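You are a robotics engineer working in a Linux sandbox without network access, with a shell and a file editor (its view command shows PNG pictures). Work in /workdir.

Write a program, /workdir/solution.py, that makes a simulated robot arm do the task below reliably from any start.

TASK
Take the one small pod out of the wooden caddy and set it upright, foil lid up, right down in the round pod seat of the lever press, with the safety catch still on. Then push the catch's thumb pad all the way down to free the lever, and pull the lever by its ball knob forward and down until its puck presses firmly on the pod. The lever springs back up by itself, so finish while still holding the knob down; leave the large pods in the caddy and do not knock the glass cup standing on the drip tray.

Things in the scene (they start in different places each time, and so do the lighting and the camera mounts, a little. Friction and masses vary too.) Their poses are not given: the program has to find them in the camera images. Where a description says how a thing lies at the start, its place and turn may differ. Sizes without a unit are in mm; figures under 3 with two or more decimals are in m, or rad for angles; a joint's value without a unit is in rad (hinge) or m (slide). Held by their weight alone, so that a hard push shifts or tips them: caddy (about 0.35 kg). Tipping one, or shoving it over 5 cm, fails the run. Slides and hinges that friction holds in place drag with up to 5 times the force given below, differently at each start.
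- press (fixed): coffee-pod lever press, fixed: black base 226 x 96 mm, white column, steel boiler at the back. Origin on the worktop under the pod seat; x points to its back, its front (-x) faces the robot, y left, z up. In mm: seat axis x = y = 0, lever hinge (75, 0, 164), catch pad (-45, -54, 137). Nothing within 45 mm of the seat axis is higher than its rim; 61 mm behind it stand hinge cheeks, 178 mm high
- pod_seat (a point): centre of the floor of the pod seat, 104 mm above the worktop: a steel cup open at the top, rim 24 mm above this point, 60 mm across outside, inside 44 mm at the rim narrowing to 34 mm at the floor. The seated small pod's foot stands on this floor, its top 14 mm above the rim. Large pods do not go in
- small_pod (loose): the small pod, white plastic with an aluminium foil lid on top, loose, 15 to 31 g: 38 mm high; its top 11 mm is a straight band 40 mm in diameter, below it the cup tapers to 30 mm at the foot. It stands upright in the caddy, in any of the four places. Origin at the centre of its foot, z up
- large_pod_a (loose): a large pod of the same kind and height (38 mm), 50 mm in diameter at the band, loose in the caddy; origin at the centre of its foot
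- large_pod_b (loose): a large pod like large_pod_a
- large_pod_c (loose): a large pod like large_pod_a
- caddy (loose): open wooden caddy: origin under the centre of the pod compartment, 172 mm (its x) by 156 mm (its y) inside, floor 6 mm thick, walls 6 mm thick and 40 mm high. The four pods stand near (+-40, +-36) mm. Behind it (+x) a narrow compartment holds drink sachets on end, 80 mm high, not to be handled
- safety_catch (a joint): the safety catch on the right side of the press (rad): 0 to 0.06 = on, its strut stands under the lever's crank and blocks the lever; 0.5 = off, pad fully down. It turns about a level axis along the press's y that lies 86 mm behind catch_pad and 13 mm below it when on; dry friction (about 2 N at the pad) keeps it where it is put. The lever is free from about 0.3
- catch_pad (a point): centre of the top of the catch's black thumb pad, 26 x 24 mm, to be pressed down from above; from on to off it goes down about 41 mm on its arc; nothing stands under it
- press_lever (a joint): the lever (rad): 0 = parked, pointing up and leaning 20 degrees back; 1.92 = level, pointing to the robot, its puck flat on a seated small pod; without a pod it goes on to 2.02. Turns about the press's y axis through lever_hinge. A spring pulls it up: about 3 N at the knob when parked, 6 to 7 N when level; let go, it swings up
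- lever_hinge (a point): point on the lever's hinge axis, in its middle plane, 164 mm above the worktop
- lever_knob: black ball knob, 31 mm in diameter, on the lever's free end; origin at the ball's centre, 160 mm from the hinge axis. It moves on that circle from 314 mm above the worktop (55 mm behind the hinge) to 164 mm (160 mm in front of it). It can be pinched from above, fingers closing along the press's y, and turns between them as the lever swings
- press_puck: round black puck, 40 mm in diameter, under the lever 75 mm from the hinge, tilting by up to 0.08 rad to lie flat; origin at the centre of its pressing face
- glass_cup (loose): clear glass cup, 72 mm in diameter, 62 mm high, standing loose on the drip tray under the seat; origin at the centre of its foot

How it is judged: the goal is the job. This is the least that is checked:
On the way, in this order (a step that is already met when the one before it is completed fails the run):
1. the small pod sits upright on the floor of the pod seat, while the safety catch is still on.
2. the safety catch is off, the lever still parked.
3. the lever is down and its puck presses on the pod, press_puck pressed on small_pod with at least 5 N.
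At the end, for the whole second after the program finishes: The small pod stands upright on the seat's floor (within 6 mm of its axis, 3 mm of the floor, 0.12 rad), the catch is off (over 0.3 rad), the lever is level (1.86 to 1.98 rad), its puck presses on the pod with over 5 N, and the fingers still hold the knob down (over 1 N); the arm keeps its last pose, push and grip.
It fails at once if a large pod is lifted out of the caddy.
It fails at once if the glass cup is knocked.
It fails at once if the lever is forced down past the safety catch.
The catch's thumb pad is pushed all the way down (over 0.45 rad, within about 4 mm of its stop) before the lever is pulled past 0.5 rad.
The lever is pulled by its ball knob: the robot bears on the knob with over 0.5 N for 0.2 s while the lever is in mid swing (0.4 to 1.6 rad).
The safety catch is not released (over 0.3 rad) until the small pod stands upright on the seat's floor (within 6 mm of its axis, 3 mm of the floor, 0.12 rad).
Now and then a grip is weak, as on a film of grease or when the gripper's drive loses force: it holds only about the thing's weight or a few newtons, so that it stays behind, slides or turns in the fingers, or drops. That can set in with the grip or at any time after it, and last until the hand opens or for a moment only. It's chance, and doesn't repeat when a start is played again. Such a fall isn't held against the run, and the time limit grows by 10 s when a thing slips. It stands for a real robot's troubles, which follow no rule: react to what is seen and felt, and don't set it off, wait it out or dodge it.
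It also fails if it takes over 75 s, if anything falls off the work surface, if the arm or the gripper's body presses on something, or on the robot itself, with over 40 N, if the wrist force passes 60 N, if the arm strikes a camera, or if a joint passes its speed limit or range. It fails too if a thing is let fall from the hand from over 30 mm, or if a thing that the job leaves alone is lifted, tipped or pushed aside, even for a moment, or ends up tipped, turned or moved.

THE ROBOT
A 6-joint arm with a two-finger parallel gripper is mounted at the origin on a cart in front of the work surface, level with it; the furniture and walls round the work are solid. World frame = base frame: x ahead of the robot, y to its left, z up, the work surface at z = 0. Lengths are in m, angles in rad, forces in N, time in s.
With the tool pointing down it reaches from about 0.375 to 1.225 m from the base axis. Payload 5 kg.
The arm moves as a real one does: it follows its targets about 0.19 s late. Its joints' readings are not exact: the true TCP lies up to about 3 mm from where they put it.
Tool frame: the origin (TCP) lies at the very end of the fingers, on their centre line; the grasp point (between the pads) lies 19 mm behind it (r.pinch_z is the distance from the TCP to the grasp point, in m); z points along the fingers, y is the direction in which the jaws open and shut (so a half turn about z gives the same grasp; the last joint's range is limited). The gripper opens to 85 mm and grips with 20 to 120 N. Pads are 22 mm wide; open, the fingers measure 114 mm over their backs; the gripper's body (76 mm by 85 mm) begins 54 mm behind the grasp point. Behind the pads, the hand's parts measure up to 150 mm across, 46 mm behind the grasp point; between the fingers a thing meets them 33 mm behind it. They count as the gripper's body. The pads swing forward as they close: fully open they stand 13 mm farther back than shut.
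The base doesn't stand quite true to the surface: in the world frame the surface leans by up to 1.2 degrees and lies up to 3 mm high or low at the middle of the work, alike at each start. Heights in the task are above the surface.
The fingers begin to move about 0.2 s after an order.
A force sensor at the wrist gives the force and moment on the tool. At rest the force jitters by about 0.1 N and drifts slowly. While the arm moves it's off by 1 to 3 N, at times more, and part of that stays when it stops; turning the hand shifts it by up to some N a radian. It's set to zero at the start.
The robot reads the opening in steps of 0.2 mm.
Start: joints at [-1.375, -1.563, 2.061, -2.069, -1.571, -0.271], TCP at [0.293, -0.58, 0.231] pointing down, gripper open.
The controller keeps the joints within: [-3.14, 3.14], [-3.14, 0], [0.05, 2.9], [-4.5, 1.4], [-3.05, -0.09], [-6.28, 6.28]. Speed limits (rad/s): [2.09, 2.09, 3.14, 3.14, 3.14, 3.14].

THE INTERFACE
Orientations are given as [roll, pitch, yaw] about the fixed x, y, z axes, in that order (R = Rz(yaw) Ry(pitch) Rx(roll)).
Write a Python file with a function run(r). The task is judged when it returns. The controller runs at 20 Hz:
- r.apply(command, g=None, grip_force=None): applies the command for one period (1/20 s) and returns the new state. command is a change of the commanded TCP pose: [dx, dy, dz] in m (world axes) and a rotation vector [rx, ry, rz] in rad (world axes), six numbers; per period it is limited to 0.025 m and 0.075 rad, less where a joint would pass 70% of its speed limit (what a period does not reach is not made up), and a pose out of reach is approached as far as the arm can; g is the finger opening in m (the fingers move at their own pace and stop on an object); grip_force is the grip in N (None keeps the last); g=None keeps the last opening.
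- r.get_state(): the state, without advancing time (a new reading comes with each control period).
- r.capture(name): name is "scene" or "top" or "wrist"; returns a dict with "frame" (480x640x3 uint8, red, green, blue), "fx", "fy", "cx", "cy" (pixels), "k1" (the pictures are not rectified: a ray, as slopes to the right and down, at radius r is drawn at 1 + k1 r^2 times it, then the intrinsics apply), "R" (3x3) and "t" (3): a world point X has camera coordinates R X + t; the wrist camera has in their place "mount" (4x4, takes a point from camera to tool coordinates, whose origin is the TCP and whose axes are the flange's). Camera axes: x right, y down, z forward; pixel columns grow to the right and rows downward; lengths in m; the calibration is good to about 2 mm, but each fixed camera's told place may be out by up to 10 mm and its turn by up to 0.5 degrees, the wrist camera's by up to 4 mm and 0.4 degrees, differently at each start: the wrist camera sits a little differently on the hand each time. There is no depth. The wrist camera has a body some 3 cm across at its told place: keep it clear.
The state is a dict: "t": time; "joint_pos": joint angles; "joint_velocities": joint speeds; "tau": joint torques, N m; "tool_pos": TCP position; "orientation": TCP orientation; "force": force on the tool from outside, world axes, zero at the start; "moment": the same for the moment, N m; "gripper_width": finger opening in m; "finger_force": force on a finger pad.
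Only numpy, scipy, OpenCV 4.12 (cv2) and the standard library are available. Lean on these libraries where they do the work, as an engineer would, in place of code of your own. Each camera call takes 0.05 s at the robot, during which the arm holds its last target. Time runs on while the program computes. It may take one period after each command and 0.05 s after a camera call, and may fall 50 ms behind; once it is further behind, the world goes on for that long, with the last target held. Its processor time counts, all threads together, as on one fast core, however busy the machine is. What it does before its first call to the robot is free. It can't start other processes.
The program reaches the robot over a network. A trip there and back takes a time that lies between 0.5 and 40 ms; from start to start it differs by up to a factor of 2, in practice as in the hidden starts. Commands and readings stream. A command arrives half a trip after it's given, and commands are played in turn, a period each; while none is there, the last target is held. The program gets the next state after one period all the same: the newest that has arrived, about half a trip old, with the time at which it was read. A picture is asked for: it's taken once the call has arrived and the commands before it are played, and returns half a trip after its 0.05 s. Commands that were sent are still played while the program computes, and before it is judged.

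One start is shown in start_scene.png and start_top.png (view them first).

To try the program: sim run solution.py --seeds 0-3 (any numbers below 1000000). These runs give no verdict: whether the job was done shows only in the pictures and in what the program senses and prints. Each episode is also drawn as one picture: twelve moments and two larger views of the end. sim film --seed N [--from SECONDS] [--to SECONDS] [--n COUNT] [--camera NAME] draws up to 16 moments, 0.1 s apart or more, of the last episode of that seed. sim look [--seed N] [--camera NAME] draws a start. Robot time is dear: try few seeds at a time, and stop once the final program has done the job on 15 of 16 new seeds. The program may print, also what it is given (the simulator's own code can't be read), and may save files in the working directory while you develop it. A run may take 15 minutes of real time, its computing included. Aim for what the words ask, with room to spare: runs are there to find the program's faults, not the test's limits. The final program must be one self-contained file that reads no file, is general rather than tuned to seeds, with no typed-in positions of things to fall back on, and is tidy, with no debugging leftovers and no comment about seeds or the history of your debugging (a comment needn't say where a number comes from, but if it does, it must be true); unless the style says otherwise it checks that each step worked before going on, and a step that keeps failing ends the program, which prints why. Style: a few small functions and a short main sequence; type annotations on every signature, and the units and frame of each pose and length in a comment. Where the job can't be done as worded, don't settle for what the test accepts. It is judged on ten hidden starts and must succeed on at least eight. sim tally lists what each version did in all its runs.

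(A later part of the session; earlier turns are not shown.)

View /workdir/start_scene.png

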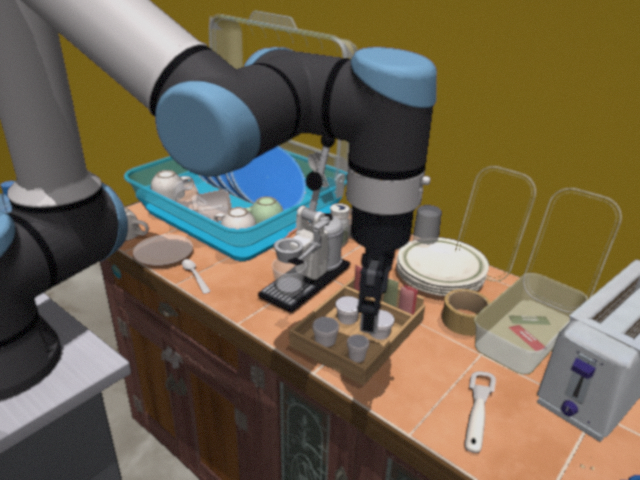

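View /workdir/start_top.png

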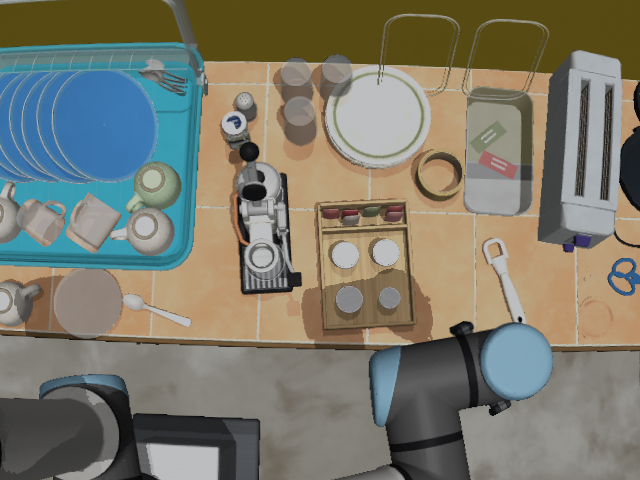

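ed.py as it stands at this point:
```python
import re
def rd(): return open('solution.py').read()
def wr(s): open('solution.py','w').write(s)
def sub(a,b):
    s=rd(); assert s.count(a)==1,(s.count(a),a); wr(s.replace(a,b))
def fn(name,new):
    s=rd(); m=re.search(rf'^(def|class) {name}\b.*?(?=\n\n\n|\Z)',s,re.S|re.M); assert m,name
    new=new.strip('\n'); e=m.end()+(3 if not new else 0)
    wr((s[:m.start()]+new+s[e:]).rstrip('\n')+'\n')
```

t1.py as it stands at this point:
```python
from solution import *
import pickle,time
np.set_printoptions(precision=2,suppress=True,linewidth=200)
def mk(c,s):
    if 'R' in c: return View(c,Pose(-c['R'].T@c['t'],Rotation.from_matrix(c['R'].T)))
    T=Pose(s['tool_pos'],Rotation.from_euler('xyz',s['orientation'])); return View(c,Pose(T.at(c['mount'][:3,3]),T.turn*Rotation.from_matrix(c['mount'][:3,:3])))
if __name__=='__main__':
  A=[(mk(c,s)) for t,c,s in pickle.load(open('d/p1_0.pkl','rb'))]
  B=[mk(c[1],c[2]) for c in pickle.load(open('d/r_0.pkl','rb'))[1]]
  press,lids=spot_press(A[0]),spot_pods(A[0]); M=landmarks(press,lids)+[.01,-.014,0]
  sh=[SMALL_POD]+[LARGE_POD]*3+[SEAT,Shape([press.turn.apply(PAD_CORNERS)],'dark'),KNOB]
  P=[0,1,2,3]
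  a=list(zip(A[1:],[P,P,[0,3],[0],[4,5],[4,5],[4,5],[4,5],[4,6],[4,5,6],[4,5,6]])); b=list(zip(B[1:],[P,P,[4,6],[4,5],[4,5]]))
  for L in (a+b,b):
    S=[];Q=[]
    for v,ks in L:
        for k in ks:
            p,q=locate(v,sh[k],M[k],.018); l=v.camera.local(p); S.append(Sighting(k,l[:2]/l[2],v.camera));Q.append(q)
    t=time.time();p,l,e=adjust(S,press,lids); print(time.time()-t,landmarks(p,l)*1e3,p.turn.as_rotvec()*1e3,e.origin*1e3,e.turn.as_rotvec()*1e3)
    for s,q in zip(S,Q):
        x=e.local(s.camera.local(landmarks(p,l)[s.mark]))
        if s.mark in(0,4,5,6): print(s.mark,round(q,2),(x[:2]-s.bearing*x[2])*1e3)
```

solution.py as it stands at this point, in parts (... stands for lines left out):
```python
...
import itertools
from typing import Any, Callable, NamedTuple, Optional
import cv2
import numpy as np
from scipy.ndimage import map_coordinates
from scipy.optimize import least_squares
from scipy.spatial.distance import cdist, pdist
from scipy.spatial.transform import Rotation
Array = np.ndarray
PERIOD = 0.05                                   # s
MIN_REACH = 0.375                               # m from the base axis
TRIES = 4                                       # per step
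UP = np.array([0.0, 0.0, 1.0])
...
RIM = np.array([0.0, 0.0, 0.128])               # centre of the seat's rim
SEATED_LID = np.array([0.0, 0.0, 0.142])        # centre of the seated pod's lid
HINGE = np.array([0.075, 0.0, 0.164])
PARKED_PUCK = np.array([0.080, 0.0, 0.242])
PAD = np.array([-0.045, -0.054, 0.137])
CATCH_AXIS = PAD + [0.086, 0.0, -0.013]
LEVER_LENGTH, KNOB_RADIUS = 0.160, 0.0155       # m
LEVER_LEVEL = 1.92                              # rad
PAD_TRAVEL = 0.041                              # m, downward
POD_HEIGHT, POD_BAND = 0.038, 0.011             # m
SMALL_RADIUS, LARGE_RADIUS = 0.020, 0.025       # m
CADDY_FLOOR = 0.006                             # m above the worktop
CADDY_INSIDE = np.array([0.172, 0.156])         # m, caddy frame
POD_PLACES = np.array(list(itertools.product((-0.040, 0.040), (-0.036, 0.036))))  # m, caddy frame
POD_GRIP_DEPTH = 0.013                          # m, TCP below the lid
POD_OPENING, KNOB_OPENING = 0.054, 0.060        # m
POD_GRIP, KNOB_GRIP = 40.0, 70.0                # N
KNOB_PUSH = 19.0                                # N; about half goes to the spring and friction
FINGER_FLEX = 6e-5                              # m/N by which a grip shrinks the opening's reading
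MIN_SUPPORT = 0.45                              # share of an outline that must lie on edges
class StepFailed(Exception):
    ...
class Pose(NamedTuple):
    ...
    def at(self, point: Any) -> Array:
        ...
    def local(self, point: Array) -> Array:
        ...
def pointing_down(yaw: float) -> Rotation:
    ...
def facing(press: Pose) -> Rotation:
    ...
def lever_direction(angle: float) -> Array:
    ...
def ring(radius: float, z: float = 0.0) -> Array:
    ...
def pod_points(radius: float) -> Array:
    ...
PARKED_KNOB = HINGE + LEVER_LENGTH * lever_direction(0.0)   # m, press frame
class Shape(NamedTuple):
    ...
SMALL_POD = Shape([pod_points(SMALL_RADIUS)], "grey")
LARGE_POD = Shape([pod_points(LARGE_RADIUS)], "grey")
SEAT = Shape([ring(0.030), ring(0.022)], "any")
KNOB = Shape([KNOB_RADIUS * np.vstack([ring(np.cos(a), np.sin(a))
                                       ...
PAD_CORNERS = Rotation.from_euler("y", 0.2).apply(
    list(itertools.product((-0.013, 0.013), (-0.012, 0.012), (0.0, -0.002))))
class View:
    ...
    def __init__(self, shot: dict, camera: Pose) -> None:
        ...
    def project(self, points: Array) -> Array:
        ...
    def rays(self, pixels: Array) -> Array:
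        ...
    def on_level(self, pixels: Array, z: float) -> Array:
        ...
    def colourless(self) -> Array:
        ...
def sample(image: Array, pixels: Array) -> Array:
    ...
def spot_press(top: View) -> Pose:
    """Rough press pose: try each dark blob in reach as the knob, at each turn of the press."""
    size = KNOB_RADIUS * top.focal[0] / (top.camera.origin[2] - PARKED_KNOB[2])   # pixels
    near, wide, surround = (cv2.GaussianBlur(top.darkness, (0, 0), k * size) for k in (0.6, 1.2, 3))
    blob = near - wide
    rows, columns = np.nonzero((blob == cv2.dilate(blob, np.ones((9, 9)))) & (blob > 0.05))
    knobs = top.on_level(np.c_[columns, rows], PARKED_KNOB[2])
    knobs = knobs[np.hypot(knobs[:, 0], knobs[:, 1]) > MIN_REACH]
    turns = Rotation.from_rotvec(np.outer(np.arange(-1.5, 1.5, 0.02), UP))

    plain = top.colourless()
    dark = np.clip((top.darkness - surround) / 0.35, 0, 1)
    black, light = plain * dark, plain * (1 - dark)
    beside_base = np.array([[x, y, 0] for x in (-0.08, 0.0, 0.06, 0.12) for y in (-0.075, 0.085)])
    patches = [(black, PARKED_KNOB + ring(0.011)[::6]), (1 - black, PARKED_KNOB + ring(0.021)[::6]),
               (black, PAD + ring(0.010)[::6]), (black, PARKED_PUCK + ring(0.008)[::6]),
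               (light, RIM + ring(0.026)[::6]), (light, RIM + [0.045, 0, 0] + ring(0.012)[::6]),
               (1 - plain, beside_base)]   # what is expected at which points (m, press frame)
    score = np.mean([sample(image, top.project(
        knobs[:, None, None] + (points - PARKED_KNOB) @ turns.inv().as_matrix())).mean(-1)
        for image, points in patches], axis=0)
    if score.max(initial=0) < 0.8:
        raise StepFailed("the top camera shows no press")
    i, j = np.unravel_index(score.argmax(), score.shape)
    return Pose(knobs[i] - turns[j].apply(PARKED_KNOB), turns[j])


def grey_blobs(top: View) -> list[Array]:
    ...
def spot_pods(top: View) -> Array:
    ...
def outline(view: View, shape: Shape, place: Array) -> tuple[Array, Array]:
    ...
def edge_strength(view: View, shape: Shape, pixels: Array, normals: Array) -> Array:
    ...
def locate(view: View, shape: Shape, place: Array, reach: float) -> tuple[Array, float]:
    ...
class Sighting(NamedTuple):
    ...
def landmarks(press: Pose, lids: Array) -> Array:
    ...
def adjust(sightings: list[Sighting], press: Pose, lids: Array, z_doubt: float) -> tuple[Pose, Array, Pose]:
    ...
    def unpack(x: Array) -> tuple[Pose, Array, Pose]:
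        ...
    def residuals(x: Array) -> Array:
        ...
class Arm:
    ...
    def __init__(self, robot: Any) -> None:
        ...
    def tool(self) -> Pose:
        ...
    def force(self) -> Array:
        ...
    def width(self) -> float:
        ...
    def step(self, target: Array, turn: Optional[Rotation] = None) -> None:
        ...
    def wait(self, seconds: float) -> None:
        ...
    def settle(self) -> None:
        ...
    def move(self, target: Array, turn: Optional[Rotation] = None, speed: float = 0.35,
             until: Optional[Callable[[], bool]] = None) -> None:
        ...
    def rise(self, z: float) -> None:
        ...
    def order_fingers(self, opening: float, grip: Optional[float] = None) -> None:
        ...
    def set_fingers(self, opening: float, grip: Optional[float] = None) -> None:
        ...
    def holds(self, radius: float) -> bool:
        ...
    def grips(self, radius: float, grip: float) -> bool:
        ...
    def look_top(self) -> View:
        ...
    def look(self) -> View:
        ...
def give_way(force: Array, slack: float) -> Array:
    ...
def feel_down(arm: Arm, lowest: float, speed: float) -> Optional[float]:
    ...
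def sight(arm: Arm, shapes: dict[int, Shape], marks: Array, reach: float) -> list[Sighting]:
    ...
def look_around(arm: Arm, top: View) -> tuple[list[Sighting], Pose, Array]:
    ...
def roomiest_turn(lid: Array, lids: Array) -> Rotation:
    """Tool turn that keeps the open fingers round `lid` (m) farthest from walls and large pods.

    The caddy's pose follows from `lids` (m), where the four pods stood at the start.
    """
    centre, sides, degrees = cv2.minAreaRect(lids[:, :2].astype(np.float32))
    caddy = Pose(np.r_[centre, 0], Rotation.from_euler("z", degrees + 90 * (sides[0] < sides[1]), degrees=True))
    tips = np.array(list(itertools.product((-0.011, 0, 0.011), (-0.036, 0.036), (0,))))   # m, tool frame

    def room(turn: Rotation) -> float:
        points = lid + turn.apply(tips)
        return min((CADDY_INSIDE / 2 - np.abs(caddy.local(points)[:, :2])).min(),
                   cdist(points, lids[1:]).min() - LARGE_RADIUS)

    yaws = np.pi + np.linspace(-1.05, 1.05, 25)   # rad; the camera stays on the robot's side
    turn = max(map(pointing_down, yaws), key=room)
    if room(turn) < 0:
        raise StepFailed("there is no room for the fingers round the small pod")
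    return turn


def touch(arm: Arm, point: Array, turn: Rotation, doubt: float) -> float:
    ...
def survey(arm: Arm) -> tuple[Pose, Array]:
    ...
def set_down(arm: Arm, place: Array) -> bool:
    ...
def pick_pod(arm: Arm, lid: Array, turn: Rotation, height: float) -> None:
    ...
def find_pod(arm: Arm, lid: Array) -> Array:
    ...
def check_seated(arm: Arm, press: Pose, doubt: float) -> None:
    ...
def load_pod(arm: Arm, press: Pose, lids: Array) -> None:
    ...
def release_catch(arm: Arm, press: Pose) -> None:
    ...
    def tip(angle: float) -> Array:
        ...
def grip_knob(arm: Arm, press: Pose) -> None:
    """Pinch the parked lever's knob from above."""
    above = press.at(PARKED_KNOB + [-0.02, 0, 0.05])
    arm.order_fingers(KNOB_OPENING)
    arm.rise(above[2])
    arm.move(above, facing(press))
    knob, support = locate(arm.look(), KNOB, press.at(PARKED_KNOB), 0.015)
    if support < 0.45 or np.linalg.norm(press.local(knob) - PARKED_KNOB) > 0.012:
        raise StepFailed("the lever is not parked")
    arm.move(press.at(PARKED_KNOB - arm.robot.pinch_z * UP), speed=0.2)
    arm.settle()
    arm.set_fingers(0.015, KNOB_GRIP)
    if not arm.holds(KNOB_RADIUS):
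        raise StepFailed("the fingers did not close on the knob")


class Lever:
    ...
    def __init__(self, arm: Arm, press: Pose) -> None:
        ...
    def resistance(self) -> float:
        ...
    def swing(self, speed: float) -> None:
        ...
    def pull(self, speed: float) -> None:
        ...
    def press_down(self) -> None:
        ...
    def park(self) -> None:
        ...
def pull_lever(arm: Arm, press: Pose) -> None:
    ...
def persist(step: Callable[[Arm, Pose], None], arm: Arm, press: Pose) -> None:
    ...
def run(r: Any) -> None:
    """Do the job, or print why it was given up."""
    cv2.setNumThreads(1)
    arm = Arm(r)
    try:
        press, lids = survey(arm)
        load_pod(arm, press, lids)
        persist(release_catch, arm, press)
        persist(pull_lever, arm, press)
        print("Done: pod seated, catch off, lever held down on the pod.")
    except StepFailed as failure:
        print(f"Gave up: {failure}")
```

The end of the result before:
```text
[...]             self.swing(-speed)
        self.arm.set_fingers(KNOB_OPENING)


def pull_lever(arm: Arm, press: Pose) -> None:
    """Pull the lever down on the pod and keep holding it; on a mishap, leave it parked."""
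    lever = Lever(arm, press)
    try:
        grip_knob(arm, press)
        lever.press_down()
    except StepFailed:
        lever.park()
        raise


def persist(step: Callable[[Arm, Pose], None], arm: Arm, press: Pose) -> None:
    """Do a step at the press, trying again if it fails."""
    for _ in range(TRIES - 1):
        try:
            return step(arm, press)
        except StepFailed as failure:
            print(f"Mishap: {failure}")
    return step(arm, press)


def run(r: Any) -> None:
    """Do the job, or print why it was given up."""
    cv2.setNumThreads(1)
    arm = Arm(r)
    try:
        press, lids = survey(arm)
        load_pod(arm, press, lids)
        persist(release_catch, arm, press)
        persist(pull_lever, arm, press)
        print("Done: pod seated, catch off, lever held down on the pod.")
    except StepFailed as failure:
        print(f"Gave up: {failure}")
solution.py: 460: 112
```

```bash
cd /workdir; python3 - <<'E'
from ed import *
sub('''    caddy = Pose(np.r_[centre, 0], Rotation.from_euler("z", degrees + 90 * (sides[0] < sides[1]), degrees=True))''',
'''    long_axis = np.radians(degrees + 90 * (sides[0] < sides[1]))
    caddy = Pose(np.r_[centre, 0], Rotation.from_euler("z", long_axis))''')
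sub('support < 0.45 or','support < MIN_SUPPORT or')
sub('''print("Done: pod seated, catch off, lever held down on the pod.")''',
'''print(f"Done: pod seated, catch off, knob held down with {arm.force[2]:.0f} N.")''')
E
sim run solution.py --seeds 100-107
```

```text
seed 100: ran (1.47 s, 0.09 s of it while the program computed)
  peaks (forces smoothed over 0.04 s; joint_speed as a share of its limit): {'wrist_N': 0.03, 'joint_speed': 0.0}
  printed:
    Gave up: the top camera shows no press
seed 101: stopped at 22.35 s: the force at the wrist passed 60 N (22.35 s, 0.12 s of it while the program computed)
  peaks (forces smoothed over 0.04 s; joint_speed as a share of its limit): {'wrist_N': 62.38, 'joint_speed': 0.4}
seed 102: ran (47.25 s, 0.12 s of it while the program computed)
  peaks (forces smoothed over 0.04 s; joint_speed as a share of its limit): {'wrist_N': 24.28, 'joint_speed': 0.49}
  printed:
    Done: pod seated, catch off, knob held down with 19 N.
seed 103: ran (46.68 s, 0.11 s of it while the program computed)
  peaks (forces smoothed over 0.04 s; joint_speed as a share of its limit): {'wrist_N': 21.99, 'joint_speed': 0.39}
  printed:
    Done: pod seated, catch off, knob held down with 20 N.
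seed 104: stopped at 30.90 s: the force at the wrist passed 60 N (30.9 s, 0.09 s of it while the program computed)
  peaks (forces smoothed over 0.04 s; joint_speed as a share of its limit): {'wrist_N': 62.39, 'joint_speed': 0.43}
  printed:
    Mishap: the grip on the pod gave way as it was lifted
seed 105: ran (47.3 s, 0.1 s of it while the program computed)
  peaks (forces smoothed over 0.04 s; joint_speed as a share of its limit): {'wrist_N': 23.09, 'joint_speed': 0.39}
  printed:
    Done: pod seated, catch off, knob held down with 21 N.
seed 106: ran (64.6 s, 0.08 s of it while the program computed)
  peaks (forces smoothed over 0.04 s; joint_speed as a share of its limit): {'wrist_N': 23.48, 'joint_speed': 0.46}
  printed:
    Mishap: the grip on the pod gave way as it was lifted
    Mishap: the grip on the pod gave way as it was lifted
    Done: pod seated, catch off, knob held down with 21 N.
seed 107: ran (48.04 s, 0.1 s of it while the program computed)
  peaks (forces smoothed over 0.04 s; joint_speed as a share of its limit): {'wrist_N': 23.64, 'joint_speed': 0.4}
  printed:
    Done: pod seated, catch off, knob held down with 19 N.
seed 101 drawn, picture: /workdir/pics/film_31_101.png
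seed 102 drawn, picture: /workdir/pics/film_31_102.png
seed 103 drawn, picture: /workdir/pics/film_31_103.png
seed 104 drawn, picture: /workdir/pics/film_31_104.png
seed 105 drawn, picture: /workdir/pics/film_31_105.png
seed 106 drawn, picture: /workdir/pics/film_31_106.png
seed 107 drawn, picture: /workdir/pics/film_31_107.png
8 run
```

```bash
cd /workdir; sim film --seed 101 --from 19 --to 22.35 --n 16 --camera wrist; sim film --seed 104 --from 18.5 --to 30.9 --n 16 --camera wrist; sim film --seed 106 --from 18 --to 36 --n 16 --camera wrist; sim look --seed 100 --camera top
```

```text
picture: /workdir/pics/part_0_101.png
picture: /workdir/pics/part_1_104.png
picture: /workdir/pics/part_2_106.png
picture: /workdir/pics/look_8.png
```

View /workdir/pics/part_0_101.png

View /workdir/pics/part_1_104.png

View /workdir/pics/part_2_106.png

View /workdir/pics/look_8.png

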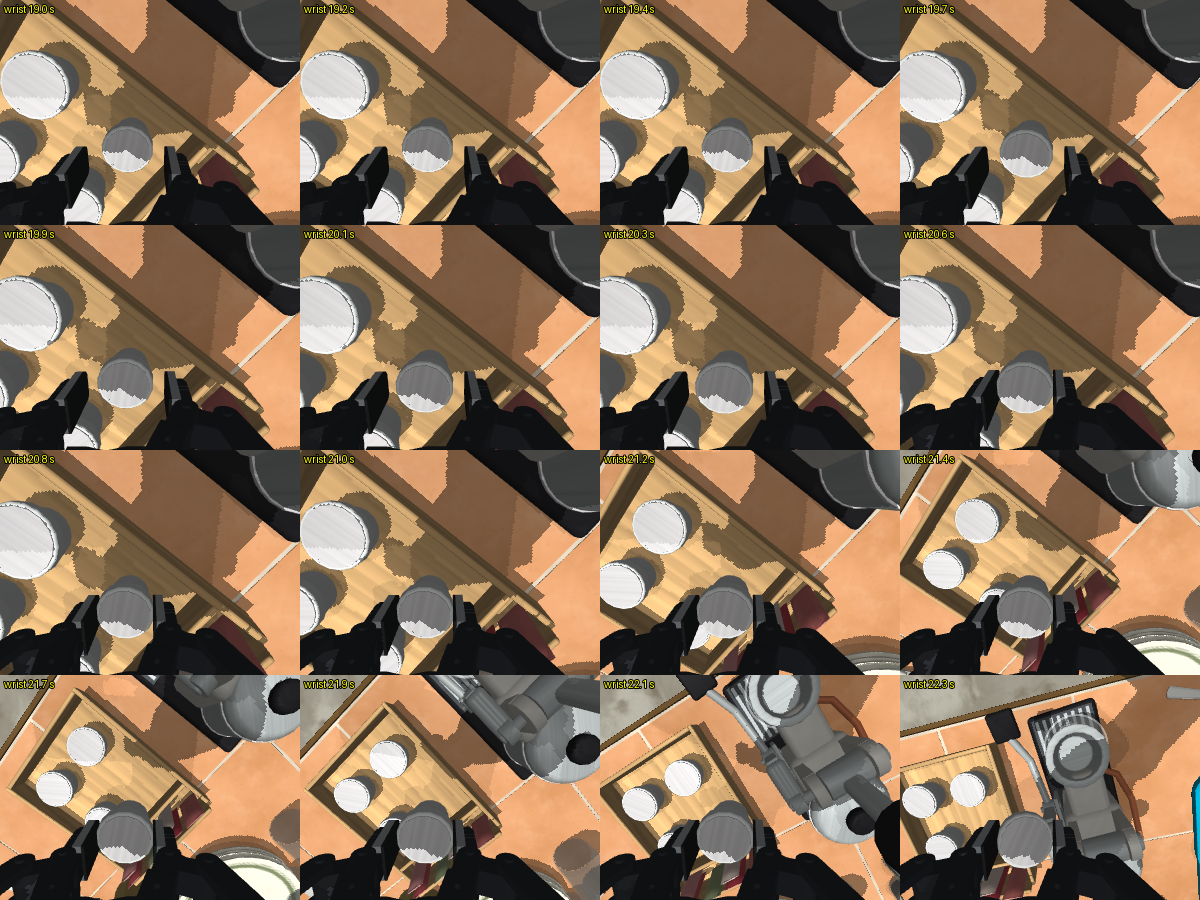

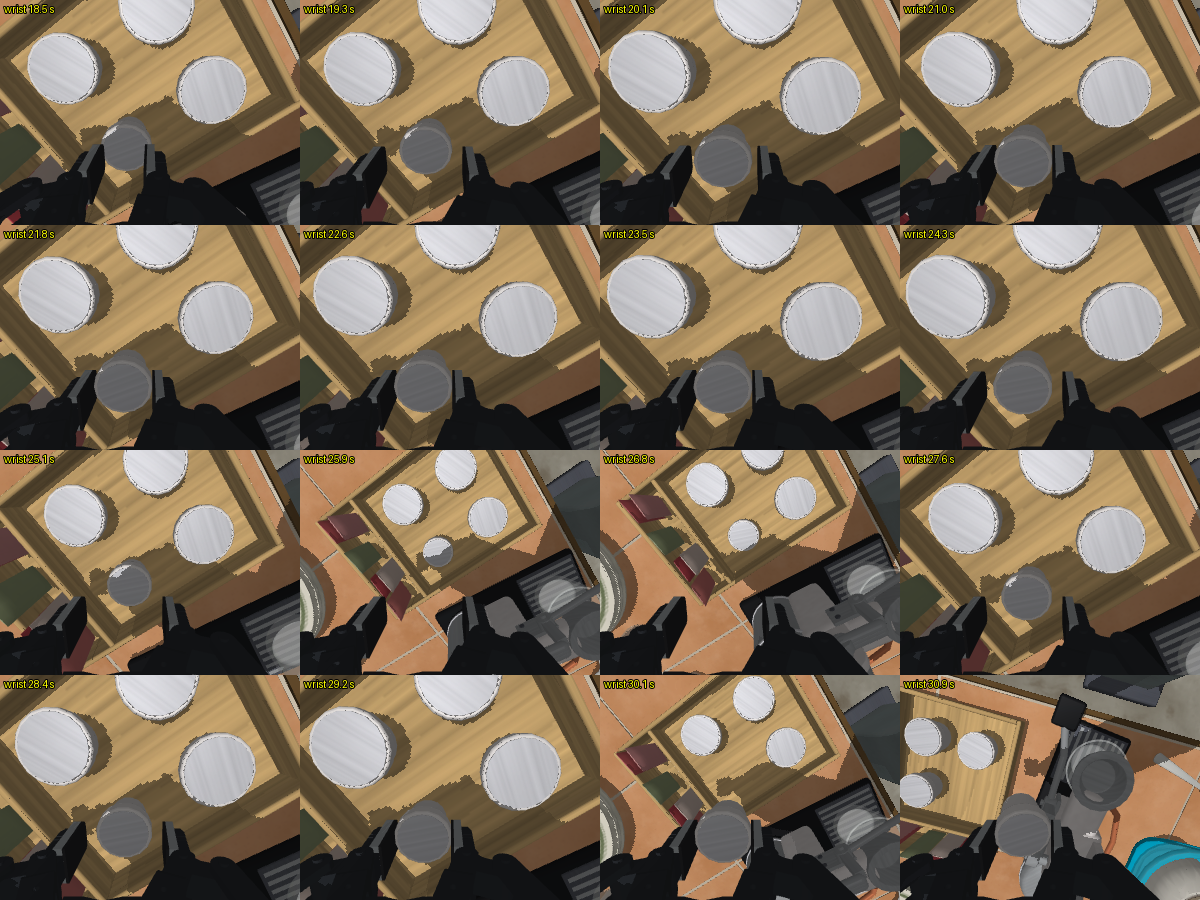

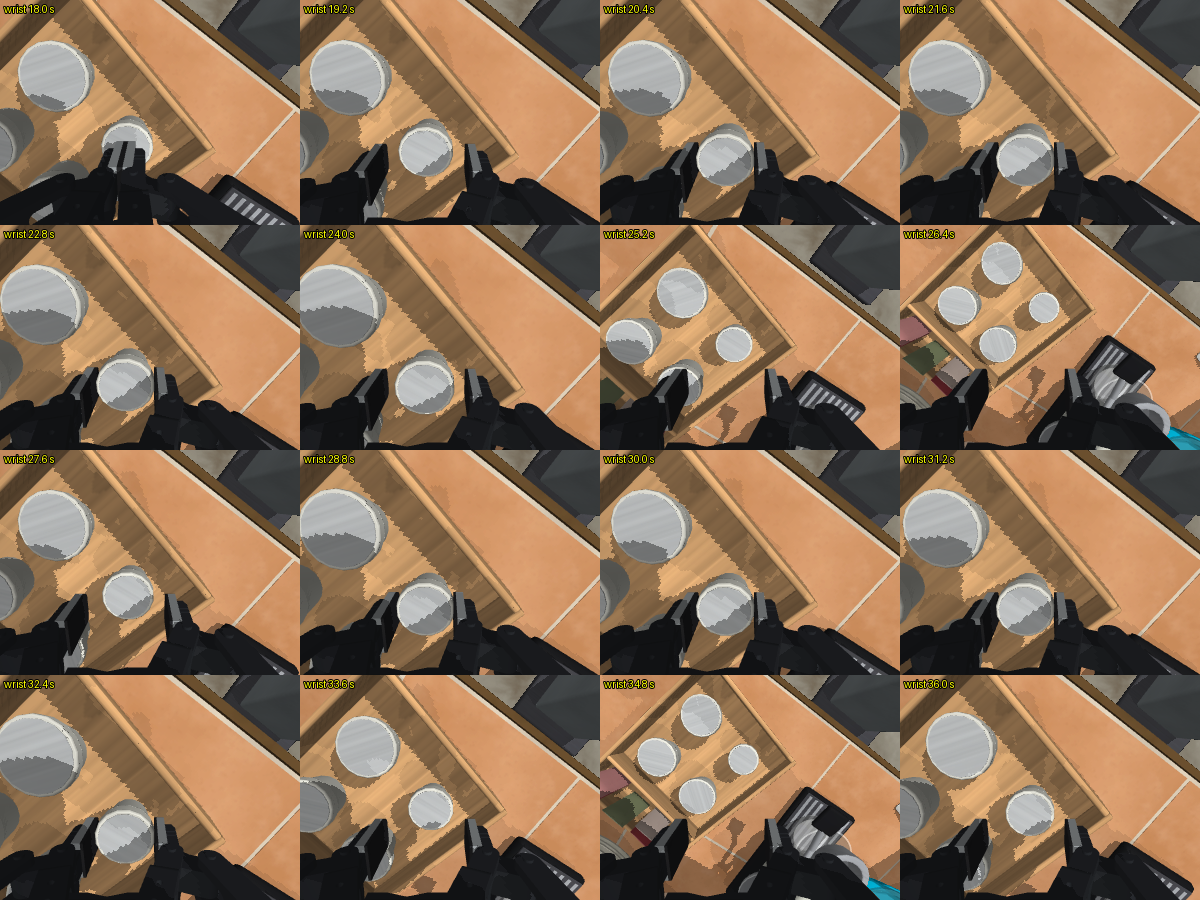

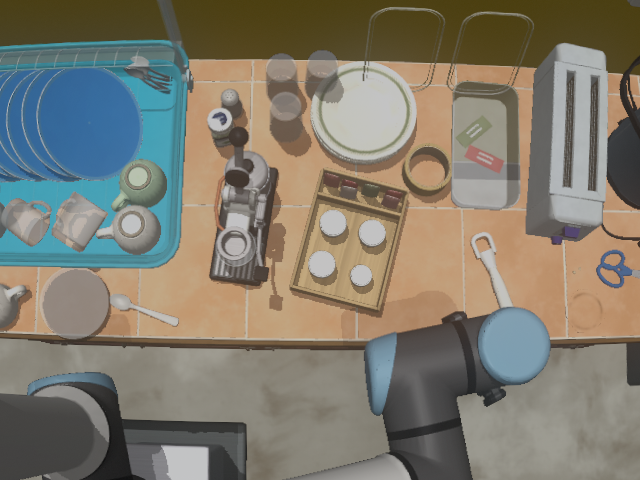

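```bash
cd /workdir; mkdir -p tops; cp pics/look_8.png tops/100.png; for s in $(seq 200 239); do cp $(sim look --seed $s --camera top | cut -d' ' -f2) tops/$s.png; done
cat > t5.py <<'E'
from t1 import *
import glob,inspect
src=inspect.getsource(spot_press).replace('    if score.max(initial=0) <','''    i, j = np.unravel_index(score.argmax(), score.shape)
    print(np.sort(score.max(1))[::-1][:2],np.array([sample(im,top.project(knobs[i]+turns[j].apply(p-PARKED_KNOB))).mean() for im,p in patches]),end=" ")
    if 9 <''')
exec(src)
c=pickle.load(open('d/p0_2.pkl','rb'))[1]['top']
for f in sorted(glob.glob('tops/*')):
    v=mk(dict(c,frame=cv2.imread(f)[...,::-1].copy()),0);print(f[5:8],end=' ')
    p=spot_press(v)
    try:
        l=spot_pods(v);print((p.origin[:2]*1e3).round(),p.turn.as_rotvec()[2].round(2),np.array([b[3]*1e3 for b in grey_blobs(v) if np.abs(l-b[:3]).sum(1).min()<1e-6]).round(1),(p.local(l)[:,:2].max(0)*1e3).round())
    except StepFailed as e: print(e)
E
python3 t5.py
```

```bash
cd /workdir; python3 - <<'E'
import pickle
for k in (3,4,6,7,8,9,11,12,14,15):
    S=pickle.load(open(f'd/r_{k}.pkl','rb'))[0]
    i=[i for i,s in enumerate(S) if 'pick' in s['tag'] and s['finger_force']>0 and s['gripper_width']>.03][0]
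    print(k,' '.join(f"{s['gripper_width']*1e3:.1f}/{s['finger_force']:.0f}" for s in S[i:i+12]))
E
```

```text
100 [0.77 0.68] [0.51 0.79 0.93 0.23 0.92 1.   1.  ] [ 495. -191.] -0.2 [19.2 24.2 24.3 24.3] [  77. -153.]
200 [0.98 0.68] [1.   0.92 0.95 1.   0.98 1.   1.  ] [ 450. -202.] -0.14 [19.3 24.5 24.5 24.6] [  83. -164.]
201 [0.99 0.7 ] [1.   0.94 0.98 1.   0.98 1.   1.  ] [ 402. -182.] 0.1 [19.4 24.  24.3 24.4] [  84. -127.]
202 [0.98 0.71] [1.   0.9  0.99 1.   1.   1.   0.96] [ 464. -173.] 0.06 [19.3 24.3 24.5 24.5] [  26. -142.]
203 [0.97 0.68] [1.   1.   0.86 1.   0.93 1.   0.97] [ 455. -170.] -0.1 [19.4 24.4 24.5 24.6] [ 110. -139.]
204 [0.96 0.73] [1.   0.9  0.84 1.   0.98 1.   0.98] [ 480. -175.] -0.1 [19.8 24.4 24.6 24.6] [  24. -192.]
205 [0.95 0.65] [1.   0.93 0.77 1.   0.91 1.   1.  ] [ 494. -243.] -0.08 [19.8 24.8 24.8 24.9] [  17. -192.]
206 [0.96 0.68] [1.   0.85 0.9  1.   1.   1.   1.  ] [ 473. -197.] -0.06 [19.2 24.3 24.3 24.4] [   1. -126.]
207 [0.94 0.68] [1.   0.9  0.83 1.   1.   0.99 0.87] [ 384. -210.] 0.06 [19.5 24.6 24.8 24.9] [  73. -188.]
208 [0.94 0.67] [1.   0.81 0.84 0.98 0.94 1.   1.  ] [ 516. -239.] 0.02 [19.3 24.2 24.3 24.5] [ -16. -151.]
209 [0.92 0.67] [1.   0.77 0.78 1.   0.95 0.98 0.99] [ 476. -190.] -0.24 [19.7 24.6 24.7 24.8] [  76. -167.]
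210 [0.98 0.71] [1.   0.95 0.9  1.   1.   1.   1.  ] [ 446. -187.] 0.04 [19.2 24.  24.1 24.2] [  73. -158.]
211 [0.98 0.69] [1.   0.95 0.92 1.   1.   1.   1.  ] [ 480. -217.] 0.06 [19.5 24.3 24.4 24.5] [  -5. -150.]
212 [0.92 0.68] [1.   0.95 0.58 1.   1.   1.   0.88] [ 449. -228.] 0.12 [19.  23.9 24.  24.1] [  47. -155.]
213 [0.99 0.68] [1.   0.93 1.   1.   1.   1.   1.  ] [ 469. -193.] -0.04 [19.5 24.4 24.7 24.9] [  77. -148.]
214 [0.95 0.66] [1.   0.94 0.81 1.   0.87 1.   1.  ] [ 432. -220.] 0.16 [19.4 24.3 24.5 24.6] [  32. -183.]
215 [0.96 0.7 ] [1.   0.73 0.99 1.   1.   0.98 1.  ] [ 513. -210.] 0.12 [19.3 24.6 24.7 24.7] [ -29. -196.]
216 [0.96 0.68] [1.   0.9  0.82 1.   1.   1.   1.  ] [ 449. -266.] 0.04 [19.3 24.1 24.2 24.2] [  50. -135.]
217 [0.97 0.74] [1.   0.87 0.97 1.   0.98 1.   0.96] [ 499. -175.] 0.06 [19.1 24.  24.1 24.3] [   6. -129.]
218 [0.99 0.65] [1.   0.95 1.   1.   1.   1.   1.  ] [ 499. -225.] 0.08 [19.5 24.4 24.4 24.6] [ -14. -193.]
219 [0.92 0.7 ] [1.   0.91 0.64 0.99 0.98 1.   0.88] [ 420. -213.] 0.18 [19.  23.9 23.9 24. ] [  43. -164.]
220 [0.91 0.66] [0.99 0.89 0.71 1.   1.   0.87 0.88] [ 392. -217.] 0.18 [19.3 24.1 24.1 24.2] [  87. -183.]
221 [0.91 0.71] [1.   0.96 0.42 1.   1.   1.   1.  ] [ 426. -196.] 0.06 [19.2 24.1 24.3 24.4] [  72. -163.]
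222 [0.9  0.68] [1.   0.8  0.5  1.   0.98 1.   1.  ] [ 468. -194.] 0.12 [19.1 24.2 24.3 24.3] [   8. -154.]
223 [0.94 0.66] [1.   0.87 0.95 1.   0.9  1.   0.84] [ 466. -193.] -0.04 [19.3 24.5 24.5 24.6] [  37. -212.]
224 [0.86 0.68] [0.99 0.75 0.71 1.   0.62 0.96 1.  ] [ 493. -185.] -0.34 [18.9 24.1 24.2 24.5] [  76. -218.]
225 [0.91 0.68] [1.   0.73 0.71 1.   0.94 1.   1.  ] [ 467. -196.] -0.1 [19.3 24.1 24.2 24.3] [  50. -180.]
226 [0.87 0.67] [1.   0.93 0.18 1.   0.97 1.   1.  ] [ 489. -216.] 0.1 [18.5 23.6 23.8 23.9] [   3. -128.]
227 [0.96 0.69] [1.   0.97 0.89 1.   0.99 0.98 0.91] [ 458. -155.] -0.04 [19.2 24.5 24.5 24.5] [  65. -147.]
228 [0.9  0.69] [1.   0.7  0.83 1.   0.93 0.95 0.88] [ 475. -225.] -0.08 [19.5 24.4 24.5 24.6] [  62. -184.]
229 [0.95 0.66] [1.   0.96 0.71 1.   0.96 1.   0.98] [ 410. -203.] -0.04 [19.1 24.2 24.2 24.2] [ 105. -170.]
230 [0.98 0.66] [1.   0.86 1.   1.   1.   1.   1.  ] [ 501. -218.] 0.2 [19.4 24.3 24.5 24.7] [ -21. -142.]
231 [0.97 0.68] [1.   0.88 0.94 1.   1.   1.   1.  ] [ 482. -193.] -0.02 [19.4 24.1 24.2 24.3] [  -8. -135.]
232 [0.99 0.66] [1.   0.97 1.   1.   1.   1.   1.  ] [ 438. -207.] -0.08 [18.9 24.3 24.3 24.4] [  98. -166.]
233 [0.96 0.67] [1.   0.99 0.78 1.   0.92 1.   1.  ] [ 466. -202.] 0.04 [19.9 24.7 25.  25.1] [  51. -180.]
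234 [0.93 0.65] [1.   1.   0.66 1.   0.85 1.   1.  ] [ 505. -242.] -0.04 [19.8 24.9 24.9 25.1] [   0. -181.]
235 [0.94 0.67] [1.   0.99 0.6  1.   0.99 1.   1.  ] [ 501. -256.] -0.18 [18.9 24.1 24.2 24.3] [  -4. -179.]
236 [0.97 0.69] [1.   0.89 0.89 1.   1.   1.   1.  ] [ 419. -216.] 0.12 [18.9 24.  24.2 24.2] [  33. -124.]
237 [0.95 0.65] [1.   0.91 0.8  1.   0.92 1.   1.  ] [ 434. -188.] 0.08 [19.7 24.8 24.8 25. ] [  39. -156.]
238 [0.94 0.67] [1.   1.   0.7  1.   0.89 1.   1.  ] [ 437. -201.] 0.04 [19.7 24.7 24.7 24.8] [  60. -166.]
239 [0.98 0.73] [1.   0.9  0.96 1.   1.   1.   1.  ] [ 446. -179.] -0.06 [19.4 24.2 24.3 24.3] [  94. -147.]
```

```text
3 39.6/1 38.0/39 38.0/39 38.0/40 38.0/39 38.0/39 38.0/40 38.0/40 38.0/40 38.0/40 38.0/40 38.0/40
4 38.2/39 38.0/39 38.0/39 38.0/39 38.0/39 38.0/39 37.8/40 37.8/40 37.8/40 37.8/40 37.8/40 37.8/40
6 38.0/39 38.0/39 38.0/39 38.0/39 38.0/39 38.0/39 37.8/40 37.8/40 37.8/40 37.8/40 37.8/40 37.8/40
7 39.6/5 38.0/39 38.0/39 38.0/39 38.0/39 38.0/39 37.8/40 37.8/40 37.8/40 37.8/40 37.8/40 37.8/40
8 39.6/1 38.0/40 38.0/40 38.0/40 38.0/40 38.0/40 38.0/40 38.0/40 38.0/40 38.0/40 38.0/40 38.0/40
9 38.5/28 38.0/39 38.0/39 38.0/39 38.0/39 38.0/39 38.0/40 38.0/40 38.0/40 38.0/40 38.0/40 38.0/40
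11 39.6/2 38.0/39 38.0/39 38.0/39 38.0/39 38.0/39 38.0/40 38.0/40 38.0/40 38.0/40 38.0/40 38.0/40
12 38.5/28 38.0/39 38.0/39 38.0/39 38.0/39 38.0/39 38.0/40 38.0/40 38.0/40 38.0/40 38.0/40 38.0/40
14 38.5/27 38.0/39 38.0/39 38.0/39 38.0/39 37.8/40 37.8/40 37.8/40 37.8/40 37.8/40 37.8/40 37.8/40
15 39.6/5 37.8/39 37.8/39 37.8/39 37.8/39 37.8/39 37.8/40 37.8/40 37.8/40 37.8/40 37.8/40 37.8/40
```

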